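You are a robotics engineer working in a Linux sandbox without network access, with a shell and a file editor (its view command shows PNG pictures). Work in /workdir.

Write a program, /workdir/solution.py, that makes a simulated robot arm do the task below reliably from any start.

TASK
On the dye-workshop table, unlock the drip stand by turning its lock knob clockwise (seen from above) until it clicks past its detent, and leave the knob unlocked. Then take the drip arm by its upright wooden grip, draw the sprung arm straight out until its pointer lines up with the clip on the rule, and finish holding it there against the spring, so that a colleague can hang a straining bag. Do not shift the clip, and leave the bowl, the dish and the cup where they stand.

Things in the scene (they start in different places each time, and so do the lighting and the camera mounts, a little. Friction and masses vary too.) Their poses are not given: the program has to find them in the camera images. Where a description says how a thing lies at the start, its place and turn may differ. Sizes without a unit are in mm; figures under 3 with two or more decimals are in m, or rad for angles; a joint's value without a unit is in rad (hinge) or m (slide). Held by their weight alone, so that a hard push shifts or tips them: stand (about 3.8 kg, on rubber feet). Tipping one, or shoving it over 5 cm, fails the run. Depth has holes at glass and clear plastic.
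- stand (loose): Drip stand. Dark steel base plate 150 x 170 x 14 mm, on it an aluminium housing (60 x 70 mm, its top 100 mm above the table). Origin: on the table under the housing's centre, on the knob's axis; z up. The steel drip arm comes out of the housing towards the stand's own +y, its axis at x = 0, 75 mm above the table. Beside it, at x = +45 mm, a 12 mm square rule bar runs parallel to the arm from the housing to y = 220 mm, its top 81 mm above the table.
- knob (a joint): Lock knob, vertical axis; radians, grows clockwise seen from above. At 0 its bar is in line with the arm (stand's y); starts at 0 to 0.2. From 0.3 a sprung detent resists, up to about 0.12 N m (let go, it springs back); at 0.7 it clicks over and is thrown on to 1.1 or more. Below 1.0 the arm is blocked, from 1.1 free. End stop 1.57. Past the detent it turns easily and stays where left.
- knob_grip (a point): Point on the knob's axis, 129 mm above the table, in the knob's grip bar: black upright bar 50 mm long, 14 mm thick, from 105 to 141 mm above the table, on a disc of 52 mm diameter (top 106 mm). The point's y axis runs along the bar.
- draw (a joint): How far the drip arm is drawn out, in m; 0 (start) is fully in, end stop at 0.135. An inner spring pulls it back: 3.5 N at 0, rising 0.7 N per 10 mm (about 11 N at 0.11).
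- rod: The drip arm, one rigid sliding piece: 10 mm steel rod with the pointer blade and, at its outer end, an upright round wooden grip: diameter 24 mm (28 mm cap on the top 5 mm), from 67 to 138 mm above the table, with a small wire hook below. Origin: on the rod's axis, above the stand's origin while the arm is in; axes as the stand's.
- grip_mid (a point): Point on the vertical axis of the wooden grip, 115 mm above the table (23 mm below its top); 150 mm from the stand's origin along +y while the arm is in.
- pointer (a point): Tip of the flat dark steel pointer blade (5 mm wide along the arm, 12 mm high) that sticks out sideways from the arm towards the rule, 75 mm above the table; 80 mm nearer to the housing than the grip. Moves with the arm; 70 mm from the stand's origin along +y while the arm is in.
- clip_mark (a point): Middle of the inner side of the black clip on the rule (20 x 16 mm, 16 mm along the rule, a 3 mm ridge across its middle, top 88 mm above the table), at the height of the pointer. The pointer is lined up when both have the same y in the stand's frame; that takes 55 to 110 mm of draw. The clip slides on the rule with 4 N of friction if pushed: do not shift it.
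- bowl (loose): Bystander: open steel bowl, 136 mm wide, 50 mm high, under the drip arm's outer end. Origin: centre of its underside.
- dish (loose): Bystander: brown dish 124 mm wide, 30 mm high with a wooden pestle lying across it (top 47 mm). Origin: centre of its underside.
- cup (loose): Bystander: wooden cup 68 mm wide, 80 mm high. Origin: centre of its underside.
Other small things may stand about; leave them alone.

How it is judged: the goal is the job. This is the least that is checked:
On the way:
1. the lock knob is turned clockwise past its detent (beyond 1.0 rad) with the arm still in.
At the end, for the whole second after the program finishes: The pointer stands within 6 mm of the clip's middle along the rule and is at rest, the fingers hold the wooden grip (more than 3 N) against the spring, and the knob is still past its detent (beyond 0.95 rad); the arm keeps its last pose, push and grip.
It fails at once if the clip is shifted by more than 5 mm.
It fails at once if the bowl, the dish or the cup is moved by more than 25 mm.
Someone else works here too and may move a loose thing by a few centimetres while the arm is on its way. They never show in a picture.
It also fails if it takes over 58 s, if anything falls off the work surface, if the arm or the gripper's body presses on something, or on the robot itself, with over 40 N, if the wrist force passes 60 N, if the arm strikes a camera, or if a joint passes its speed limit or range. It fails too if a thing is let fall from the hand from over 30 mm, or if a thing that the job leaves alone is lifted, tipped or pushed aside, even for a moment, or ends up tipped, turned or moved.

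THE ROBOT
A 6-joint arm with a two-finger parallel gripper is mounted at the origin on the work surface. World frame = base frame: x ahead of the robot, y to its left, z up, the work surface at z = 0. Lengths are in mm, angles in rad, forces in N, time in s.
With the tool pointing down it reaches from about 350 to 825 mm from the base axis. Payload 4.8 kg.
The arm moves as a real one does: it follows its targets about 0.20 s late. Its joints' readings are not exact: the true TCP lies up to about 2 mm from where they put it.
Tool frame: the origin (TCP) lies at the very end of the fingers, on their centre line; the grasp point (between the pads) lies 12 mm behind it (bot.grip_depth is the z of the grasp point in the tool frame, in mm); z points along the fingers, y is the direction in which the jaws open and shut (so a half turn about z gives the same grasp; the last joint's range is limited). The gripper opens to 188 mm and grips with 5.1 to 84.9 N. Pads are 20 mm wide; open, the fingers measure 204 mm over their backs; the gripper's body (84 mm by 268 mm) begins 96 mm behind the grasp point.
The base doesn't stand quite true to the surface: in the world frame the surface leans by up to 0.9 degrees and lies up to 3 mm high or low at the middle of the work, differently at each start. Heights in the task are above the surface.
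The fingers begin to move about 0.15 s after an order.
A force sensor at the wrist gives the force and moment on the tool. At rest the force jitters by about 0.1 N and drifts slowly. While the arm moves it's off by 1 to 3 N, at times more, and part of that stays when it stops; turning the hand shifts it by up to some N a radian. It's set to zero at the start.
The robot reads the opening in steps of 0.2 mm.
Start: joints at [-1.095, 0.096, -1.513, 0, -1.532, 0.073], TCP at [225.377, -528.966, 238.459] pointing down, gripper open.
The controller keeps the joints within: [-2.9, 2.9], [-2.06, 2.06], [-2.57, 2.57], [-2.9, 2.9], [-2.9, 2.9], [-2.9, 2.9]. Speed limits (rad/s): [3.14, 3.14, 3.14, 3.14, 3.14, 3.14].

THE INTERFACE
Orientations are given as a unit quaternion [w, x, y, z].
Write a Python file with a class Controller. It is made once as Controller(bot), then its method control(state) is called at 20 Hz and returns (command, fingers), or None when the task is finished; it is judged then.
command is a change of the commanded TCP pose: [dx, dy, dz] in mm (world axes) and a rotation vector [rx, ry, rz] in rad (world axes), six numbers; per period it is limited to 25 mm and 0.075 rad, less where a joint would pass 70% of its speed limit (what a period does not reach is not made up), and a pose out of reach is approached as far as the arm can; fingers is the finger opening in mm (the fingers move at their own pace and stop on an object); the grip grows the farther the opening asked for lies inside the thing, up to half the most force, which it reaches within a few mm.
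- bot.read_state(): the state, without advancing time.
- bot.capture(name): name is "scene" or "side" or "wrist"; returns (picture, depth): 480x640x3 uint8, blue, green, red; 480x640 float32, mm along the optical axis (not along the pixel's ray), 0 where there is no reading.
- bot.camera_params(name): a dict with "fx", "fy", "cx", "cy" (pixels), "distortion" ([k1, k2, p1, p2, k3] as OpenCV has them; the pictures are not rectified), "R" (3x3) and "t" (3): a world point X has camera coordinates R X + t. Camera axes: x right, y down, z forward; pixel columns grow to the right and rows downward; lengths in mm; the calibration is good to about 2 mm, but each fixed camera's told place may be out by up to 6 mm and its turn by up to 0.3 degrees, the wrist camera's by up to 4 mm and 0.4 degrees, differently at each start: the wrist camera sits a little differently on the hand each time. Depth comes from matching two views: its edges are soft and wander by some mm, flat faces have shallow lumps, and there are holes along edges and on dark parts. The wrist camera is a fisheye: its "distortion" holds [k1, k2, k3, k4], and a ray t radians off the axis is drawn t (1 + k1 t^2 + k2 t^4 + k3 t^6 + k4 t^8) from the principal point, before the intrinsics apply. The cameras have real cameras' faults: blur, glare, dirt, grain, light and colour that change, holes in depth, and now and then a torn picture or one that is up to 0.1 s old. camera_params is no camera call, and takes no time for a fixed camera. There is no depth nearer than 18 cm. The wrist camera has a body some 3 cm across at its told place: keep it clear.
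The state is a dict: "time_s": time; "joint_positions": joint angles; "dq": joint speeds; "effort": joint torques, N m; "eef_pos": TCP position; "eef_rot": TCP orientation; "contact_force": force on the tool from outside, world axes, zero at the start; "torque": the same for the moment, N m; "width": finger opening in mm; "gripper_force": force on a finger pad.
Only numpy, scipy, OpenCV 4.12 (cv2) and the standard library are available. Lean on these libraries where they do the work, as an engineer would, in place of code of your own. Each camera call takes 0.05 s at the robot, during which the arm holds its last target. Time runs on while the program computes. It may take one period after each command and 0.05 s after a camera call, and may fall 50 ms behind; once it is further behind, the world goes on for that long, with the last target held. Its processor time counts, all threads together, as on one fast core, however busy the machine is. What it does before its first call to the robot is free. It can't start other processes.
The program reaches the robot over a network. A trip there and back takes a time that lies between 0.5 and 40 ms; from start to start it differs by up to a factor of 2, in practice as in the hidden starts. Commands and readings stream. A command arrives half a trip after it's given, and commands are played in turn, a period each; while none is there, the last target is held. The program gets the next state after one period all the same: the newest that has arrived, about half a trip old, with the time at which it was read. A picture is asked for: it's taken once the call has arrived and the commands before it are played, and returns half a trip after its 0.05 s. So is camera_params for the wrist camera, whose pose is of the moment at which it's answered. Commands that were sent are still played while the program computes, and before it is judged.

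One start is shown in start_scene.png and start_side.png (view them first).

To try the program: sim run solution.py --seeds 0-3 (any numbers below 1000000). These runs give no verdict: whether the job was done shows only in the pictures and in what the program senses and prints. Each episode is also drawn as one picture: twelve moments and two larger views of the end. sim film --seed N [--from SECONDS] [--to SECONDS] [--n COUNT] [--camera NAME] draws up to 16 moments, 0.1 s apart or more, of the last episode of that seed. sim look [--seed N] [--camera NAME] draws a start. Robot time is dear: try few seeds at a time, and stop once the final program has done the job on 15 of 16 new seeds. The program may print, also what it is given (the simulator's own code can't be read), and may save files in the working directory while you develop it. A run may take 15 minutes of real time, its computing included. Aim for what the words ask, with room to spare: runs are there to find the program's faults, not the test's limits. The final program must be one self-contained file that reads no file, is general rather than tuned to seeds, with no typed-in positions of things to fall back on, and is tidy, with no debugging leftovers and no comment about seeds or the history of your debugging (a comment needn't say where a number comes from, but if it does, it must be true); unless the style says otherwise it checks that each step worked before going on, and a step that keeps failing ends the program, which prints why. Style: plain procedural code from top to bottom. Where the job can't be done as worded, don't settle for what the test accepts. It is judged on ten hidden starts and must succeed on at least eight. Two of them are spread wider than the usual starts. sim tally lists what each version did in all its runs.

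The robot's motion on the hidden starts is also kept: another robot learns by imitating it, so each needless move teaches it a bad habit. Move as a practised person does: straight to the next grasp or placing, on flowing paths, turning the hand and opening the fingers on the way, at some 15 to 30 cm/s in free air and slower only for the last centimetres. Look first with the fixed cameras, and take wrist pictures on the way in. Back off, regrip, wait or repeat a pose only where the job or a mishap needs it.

View /workdir/start_scene.png

View /workdir/start_side.png

```bash
cd /workdir; ls -la; sim --help; sim run --help; sim look --help; sim film --help; nproc; python3 -c "import numpy,scipy,cv2;print(numpy.__version__,scipy.__version__,cv2.__version__)"
```

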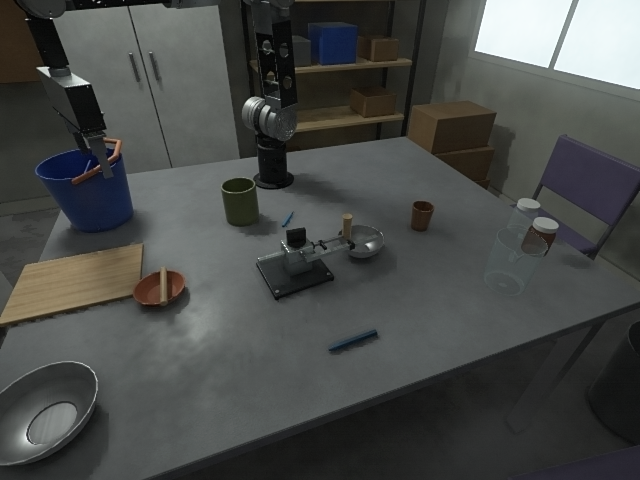

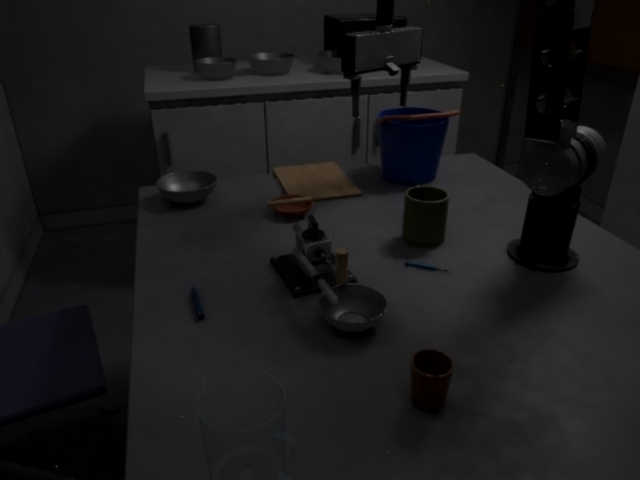

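```text
total 600
drwxr-xr-x  3 agent agent   4096 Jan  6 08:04 .
drwxr-xr-x 23 root  root    4096 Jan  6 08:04 ..
drwxr-xr-x  2 agent agent   4096 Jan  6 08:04 pics
-rw-r--r--  1 agent agent 334884 Jan  1  1970 start_scene.png
-rw-r--r--  1 agent agent 265302 Jan  1  1970 start_side.png
usage: sim [-h] {run,look,film,tally} ...

positional arguments:
  {run,look,film,tally}

options:
  -h, --help            show this help message and exit
usage: sim run [-h] [--seeds SEEDS] [--film] program

positional arguments:
  program

options:
  -h, --help     show this help message and exit
  --seeds SEEDS
  --film
usage: sim look [-h] [--seed SEED] [--camera CAMERA]

options:
  -h, --help       show this help message and exit
  --seed SEED
  --camera CAMERA
usage: sim film [-h] [--seed SEED] [--from START] [--to STOP] [--n N]
                [--camera CAMERA]

options:
  -h, --help       show this help message and exit
  --seed SEED
  --from START
  --to STOP
  --n N
  --camera CAMERA
4
2.3.5 1.16.1 4.12.0
```

```bash
cd /workdir; mkdir -p data; cat > probe.py <<'E'
import numpy as np, pickle, time, os
class Controller:
    def __init__(s,bot):
        s.bot=bot
    def control(s,state):
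        b=s.bot; d={'state':state}
        for n in ('scene','side','wrist'):
            d[n]=[b.capture(n) for _ in range(2)]; d[n+'_p']=b.camera_params(n)
        print(state, b.grip_depth, b.read_state()['time_s'])
        for n in ('scene','side','wrist'): print(n,d[n+'_p'])
        k=len([f for f in os.listdir('data') if f.startswith('p')])
        pickle.dump(d,open('data/p%d_%d.pkl'%(k,int(d['scene_p']['t'][0]*100)),'wb'))
        return None
E
sim run probe.py --seeds 0-5; ls data pics
```

```text
seed 0: ran (1.76 s)
  peaks (forces smoothed over 0.04 s; joint_speed as a share of its limit): {'wrist_N': 0.03, 'joint_speed': 0.0}
  printed:
    {'time_s': 0.0, 'joint_positions': array([-1.0948677 ,  0.10125528, -1.51324627,  0.00460722, -1.53347667,
            0.07323459]), 'dq': array([ 0.00229737, -0.00103792, -0.00248609, -0.00086073, -0.00310732,
           -0.00026634]), 'effort': array([-5.61947640e-02, -2.22243730e+01,  2.58309743e+01, -1.27842652e+00,
            2.13278730e-03,  2.17904441e-02]), 'eef_pos': array([ 226.74863685, -527.62607345,  235.36093037]), 'eef_rot': array([-0.00356881,  0.83417776, -0.55148162, -0.00165992]), 'contact_force': array([0., 0., 0.]), 'torque': array([-6.36332366e-05, -8.95339968e-04,  5.41600458e-04]), 'gripper_force': 0.0, 'width': 188.23999999999998} -11.5 0.45
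    scene {'fx': 348.66666666666663, 'fy': 348.66666666666663, 'cx': 319.8333333333333, 'cy': 239.83333333333334, 'distortion': array([0., 0., 0., 0., 0.]), 'R': array([[ 0.32649206,  0.94511813,  0.01243588],
           [ 0.58959293, -0.19335679, -0.7842151 ],
           [-0.73877135,  0.26337211, -0.62036443]]), 't': array([-164.66629085, -258.0639885 , 1383.34870249])}
    side {'fx': 535.39, 'fy': 535.39, 'cx': 319.5, 'cy': 239.5, 'distortion': array([0., 0., 0., 0., 0.]), 'R': array([[-0.96716296,  0.25326633,  0.02125982],
           [ 0.09761508,  0.44739287, -0.88899433],
           [-0.23466382, -0.85772711, -0.45742442]]), 't': array([ 563.12387895,   49.25504523, 1296.33566397])}
    wrist {'fx': 217.0933333333333, 'fy': 193.2133333333333, 'cx': 320.3066666666667, 'cy': 242.91333333333333, 'distortion': array([-0.01477, -0.03108,  0.00975, -0.00104]), 'R': array([[-0.92029707, -0.3912022 , -0.00376188],
           [-0.37789517,  0.88642206,  0.26730353],
           [-0.10123512,  0.24742025, -0.96360504]]), 't': array([-14.128965  , 518.46024778, 599.18490162])}
seed 1: ran (1.72 s)
  peaks (forces smoothed over 0.04 s; joint_speed as a share of its limit): {'wrist_N': 0.12, 'joint_speed': 0.0}
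  printed:
    {'time_s': 0.0, 'joint_positions': array([-1.09874465,  0.10126927, -1.51326791,  0.0045703 , -1.53015363,
            0.07294396]), 'dq': array([-0.00165754,  0.00076476, -0.00240242, -0.00105022,  0.00318709,
            0.0029323 ]), 'effort': array([  0.31600303, -22.34588941,  25.85268946,  -1.23348066,
            -0.178774  ,   0.0508707 ]), 'eef_pos': array([ 225.24296643, -529.59248625,  235.33740533]), 'eef_rot': array([-2.74947299e-03,  8.33189097e-01, -5.52981298e-01, -2.29407409e-04]), 'contact_force': array([0., 0., 0.]), 'torque': array([0.0103775 , 0.00691793, 0.00391036]), 'gripper_force': 0.0, 'width': 188.23999999999998} -11.5 0.4167
    scene {'fx': 348.66666666666663, 'fy': 348.66666666666663, 'cx': 319.8333333333333, 'cy': 239.83333333333334, 'distortion': array([0., 0., 0., 0., 0.]), 'R': array([[ 0.36082079,  0.93263043,  0.00297167],
           [ 0.54576331, -0.20856175, -0.8115691 ],
           [-0.75627427,  0.29445283, -0.58424889]]), 't': array([-193.00811129, -237.27046834, 1373.8464652 ])}
    side {'fx': 535.39, 'fy': 535.39, 'cx': 319.5, 'cy': 239.5, 'distortion': array([0., 0., 0., 0., 0.]), 'R': array([[-0.96103466,  0.27630451, -0.00825871],
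           [ 0.13271391,  0.43498173, -0.89060536],
           [-0.24248589, -0.85699867, -0.45470197]]), 't': array([ 555.93844842,   22.05469609, 1319.10871679])}
    wrist {'fx': 217.0933333333333, 'fy': 193.2133333333333, 'cx': 320.3066666666667, 'cy': 242.91333333333333, 'distortion': array([-0.01477, -0.03108,  0.00975, -0.00104]), 'R': array([[-0.92168149, -0.38792691, -0.00399279],
           [-0.37512724,  0.88855216,  0.26411098],
           [-0.09890795,  0.24492401, -0.96448403]]), 't': array([-14.18917411, 520.89547487, 597.87986114])}
seed 2: ran (1.77 s)
  peaks (forces smoothed over 0.04 s; joint_speed as a share of its limit): {'wrist_N': 0.03, 'joint_speed': 0.0}
  printed:
    {'time_s': 0.0, 'joint_positions': array([-1.09356165,  0.0964708 , -1.51322532,  0.00456191, -1.53224548,
            0.07338302]), 'dq': array([-0.00094327, -0.00192454,  0.00284478,  0.00129886,  0.0022326 ,
           -0.00273558]), 'effort': array([ -0.13890838, -34.28378386,  25.85432405,  -1.27161858,
            -0.29377725,  -0.03919669]), 'eef_pos': array([ 227.65092202, -527.77870131,  238.11503401]), 'eef_rot': array([-0.00207428,  0.83450385, -0.55099736,  0.00096059]), 'contact_force': array([0., 0., 0.]), 'torque': array([-0.00015931,  0.00150762,  0.00113689]), 'gripper_force': 0.0, 'width': 188.23999999999998} -11.5 0.4667
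    scene {'fx': 348.66666666666663, 'fy': 348.66666666666663, 'cx': 319.8333333333333, 'cy': 239.83333333333334, 'distortion': array([0., 0., 0., 0., 0.]), 'R': array([[ 0.31513414,  0.94901901, -0.00730669],
           [ 0.58387768, -0.1999422 , -0.78683541],
           [-0.74818268,  0.24369248, -0.61711963]]), 't': array([-147.05245127, -272.76782159, 1389.66398593])}
    side {'fx': 535.39, 'fy': 535.39, 'cx': 319.5, 'cy': 239.5, 'distortion': array([0., 0., 0., 0., 0.]), 'R': array([[-0.97104313,  0.23886561,  0.00429661],
           [ 0.11113554,  0.46756538, -0.87694441],
           [-0.21148081, -0.85107334, -0.48057261]]), 't': array([ 580.64506408,   35.57459995, 1315.04425653])}
    wrist {'fx': 217.0933333333333, 'fy': 193.2133333333333, 'cx': 320.3066666666667, 'cy': 242.91333333333333, 'distortion': array([-0.01477, -0.03108,  0.00975, -0.00104]), 'R': array([[-0.91982521, -0.39230621, -0.0041745 ],
           [-0.37967036,  0.88741663,  0.26142332],
           [-0.09885347,  0.24204869, -0.96521522]]), 't': array([-13.97387111, 520.51488538, 599.01490503])}
seed 3: ran (1.72 s)
  peaks (forces smoothed over 0.04 s; joint_speed as a share of its limit): {'wrist_N': 0.21, 'joint_speed': 0.0}
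  printed:
    {'time_s': 0.0, 'joint_positions': array([-1.09147827,  0.09647073, -1.51324061,  0.00446386, -1.52945401,
            0.07350767]), 'dq': array([-0.00184958,  0.00125192,  0.00099826,  0.00197494, -0.00040207,
           -0.00164776]), 'effort': array([-3.39195190e-01, -3.47510217e+01,  2.57936620e+01, -1.19330342e+00,
           -1.78303693e-01, -7.92472580e-03]), 'eef_pos': array([ 229.19030267, -528.22932089,  238.11293179]), 'eef_rot': array([-0.00135604,  0.83504189, -0.55018051,  0.00214653]), 'contact_force': array([0., 0., 0.]), 'torque': array([-0.00816963,  0.00127959,  0.00622791]), 'gripper_force': 0.0, 'width': 188.23999999999998} -11.5 0.4083
    scene {'fx': 348.66666666666663, 'fy': 348.66666666666663, 'cx': 319.8333333333333, 'cy': 239.83333333333334, 'distortion': array([0., 0., 0., 0., 0.]), 'R': array([[ 0.32683528,  0.94507636,  0.00306077],
           [ 0.59391065, -0.20287043, -0.77853306],
           [-0.73515226,  0.2562699 , -0.62759613]]), 't': array([-155.54365617, -281.4017317 , 1385.62775471])}
    side {'fx': 535.39, 'fy': 535.39, 'cx': 319.5, 'cy': 239.5, 'distortion': array([0., 0., 0., 0., 0.]), 'R': array([[-0.96819679,  0.25010686, -0.00644532],
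           [ 0.11459549,  0.42041943, -0.9000641 ],
           [-0.22240247, -0.87217777, -0.43570986]]), 't': array([ 548.81719643,   55.85723292, 1300.61151957])}
    wrist {'fx': 217.0933333333333, 'fy': 193.2133333333333, 'cx': 320.3066666666667, 'cy': 242.91333333333333, 'distortion': array([-0.01477, -0.03108,  0.00975, -0.00104]), 'R': array([[-0.91905152, -0.39411402, -0.00429362],
           [-0.38171407,  0.88731638,  0.25877403],
           [-0.09817668,  0.2394656 , -0.96592834]]), 't': array([-13.80744124, 522.535271  , 597.92032671])}
seed 4: ran (1.75 s)
  peaks (forces smoothed over 0.04 s; joint_speed as a share of its limit): {'wrist_N': 2.15, 'joint_speed': 0.01}
  printed:
    {'time_s': 0.0, 'joint_positions': array([-1.0987176 ,  0.10091735, -1.51939793,  0.0044841 , -1.52848793,
            0.07303742]), 'dq': array([-0.00034303, -0.00640943,  0.00825891, -0.00457622,  0.00013503,
            0.00097935]), 'effort': array([  0.2479961 , -22.29041194,  19.46941497,  -1.22992172,
            -0.29569134,  -0.02961068]), 'eef_pos': array([ 224.41072685, -527.99858017,  232.26561526]), 'eef_rot': array([-0.00372049,  0.8331628 , -0.55301152, -0.00204255]), 'contact_force': array([0., 0., 0.]), 'torque': array([ 0.00144923, -0.00271054,  0.012684  ]), 'gripper_force': 0.0, 'width': 188.23999999999998} -11.5 0.4417
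    scene {'fx': 348.66666666666663, 'fy': 348.66666666666663, 'cx': 319.8333333333333, 'cy': 239.83333333333334, 'distortion': array([0., 0., 0., 0., 0.]), 'R': array([[ 0.32431693,  0.94584403, -0.01405683],
           [ 0.55271553, -0.20153622, -0.80863385],
           [-0.76767446,  0.25448422, -0.58814429]]), 't': array([-173.37159979, -219.33864911, 1396.46801872])}
    side {'fx': 535.39, 'fy': 535.39, 'cx': 319.5, 'cy': 239.5, 'distortion': array([0., 0., 0., 0., 0.]), 'R': array([[-0.95530488,  0.2952567 ,  0.01469903],
           [ 0.12262737,  0.4410234 , -0.88907868],
           [-0.26898905, -0.8475387 , -0.45751836]]), 't': array([ 538.73737226,   48.58422768, 1323.6082345 ])}
    wrist {'fx': 217.0933333333333, 'fy': 193.2133333333333, 'cx': 320.3066666666667, 'cy': 242.91333333333333, 'distortion': array([-0.01477, -0.03108,  0.00975, -0.00104]), 'R': array([[-0.92173201, -0.38781018, -0.00365603],
           [-0.37439586,  0.88731085,  0.26927158],
           [-0.10118223,  0.24956504, -0.96305734]]), 't': array([-14.33961979, 517.81214871, 596.36468524])}
seed 5: ran (1.8 s)
  peaks (forces smoothed over 0.04 s; joint_speed as a share of its limit): {'wrist_N': 2.26, 'joint_speed': 0.01}
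  printed:
    {'time_s': 0.0, 'joint_positions': array([-1.09357715,  0.1008849 , -1.51926717,  0.0043972 , -1.53428881,
            0.07333025]), 'dq': array([ 2.28988405e-03, -2.91880202e-03,  6.80573358e-03, -2.87960172e-03,
            3.08374034e-03,  9.03668167e-05]), 'effort': array([ -0.12046003, -22.22272444,  19.2386194 ,  -1.22374625,
            -0.47699789,   0.02533734]), 'eef_pos': array([ 226.13422607, -524.99695502,  232.37966778]), 'eef_rot': array([-0.00505368,  0.83449373, -0.5509756 , -0.00453362]), 'contact_force': array([0., 0., 0.]), 'torque': array([-0.01220696, -0.00429332, -0.00104142]), 'gripper_force': 0.0, 'width': 188.23999999999998} -11.5 0.4917
    scene {'fx': 348.66666666666663, 'fy': 348.66666666666663, 'cx': 319.8333333333333, 'cy': 239.83333333333334, 'distortion': array([0., 0., 0., 0., 0.]), 'R': array([[ 0.3305021 ,  0.94338598,  0.02812937],
           [ 0.5807028 , -0.17976544, -0.79402056],
           [-0.74401117,  0.27876027, -0.60723973]]), 't': array([-167.804784  , -258.57211175, 1382.52168155])}
    side {'fx': 535.39, 'fy': 535.39, 'cx': 319.5, 'cy': 239.5, 'distortion': array([0., 0., 0., 0., 0.]), 'R': array([[-0.96392771,  0.26543811, -0.01964655],
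           [ 0.13833992,  0.43657845, -0.88896643],
           [-0.22738831, -0.85961728, -0.45755075]]), 't': array([ 555.95925549,   42.58965495, 1304.4984745 ])}
    wrist {'fx': 217.0933333333333, 'fy': 193.2133333333333, 'cx': 320.3066666666667, 'cy': 242.91333333333333, 'distortion': array([-0.01477, -0.03108,  0.00975, -0.00104]), 'R': array([[-0.91980497, -0.39236304, -0.00317114],
           [-0.37813865,  0.88424395,  0.27408722],
           [-0.10473764,  0.25330592, -0.96169961]]), 't': array([-14.46572348, 513.96577174, 598.6621066 ])}
6 run
data:
p0_-15554.pkl
p1_-19300.pkl
p2_-16466.pkl
p3_-14705.pkl
p4_-17337.pkl
p5_-16780.pkl

pics:
```

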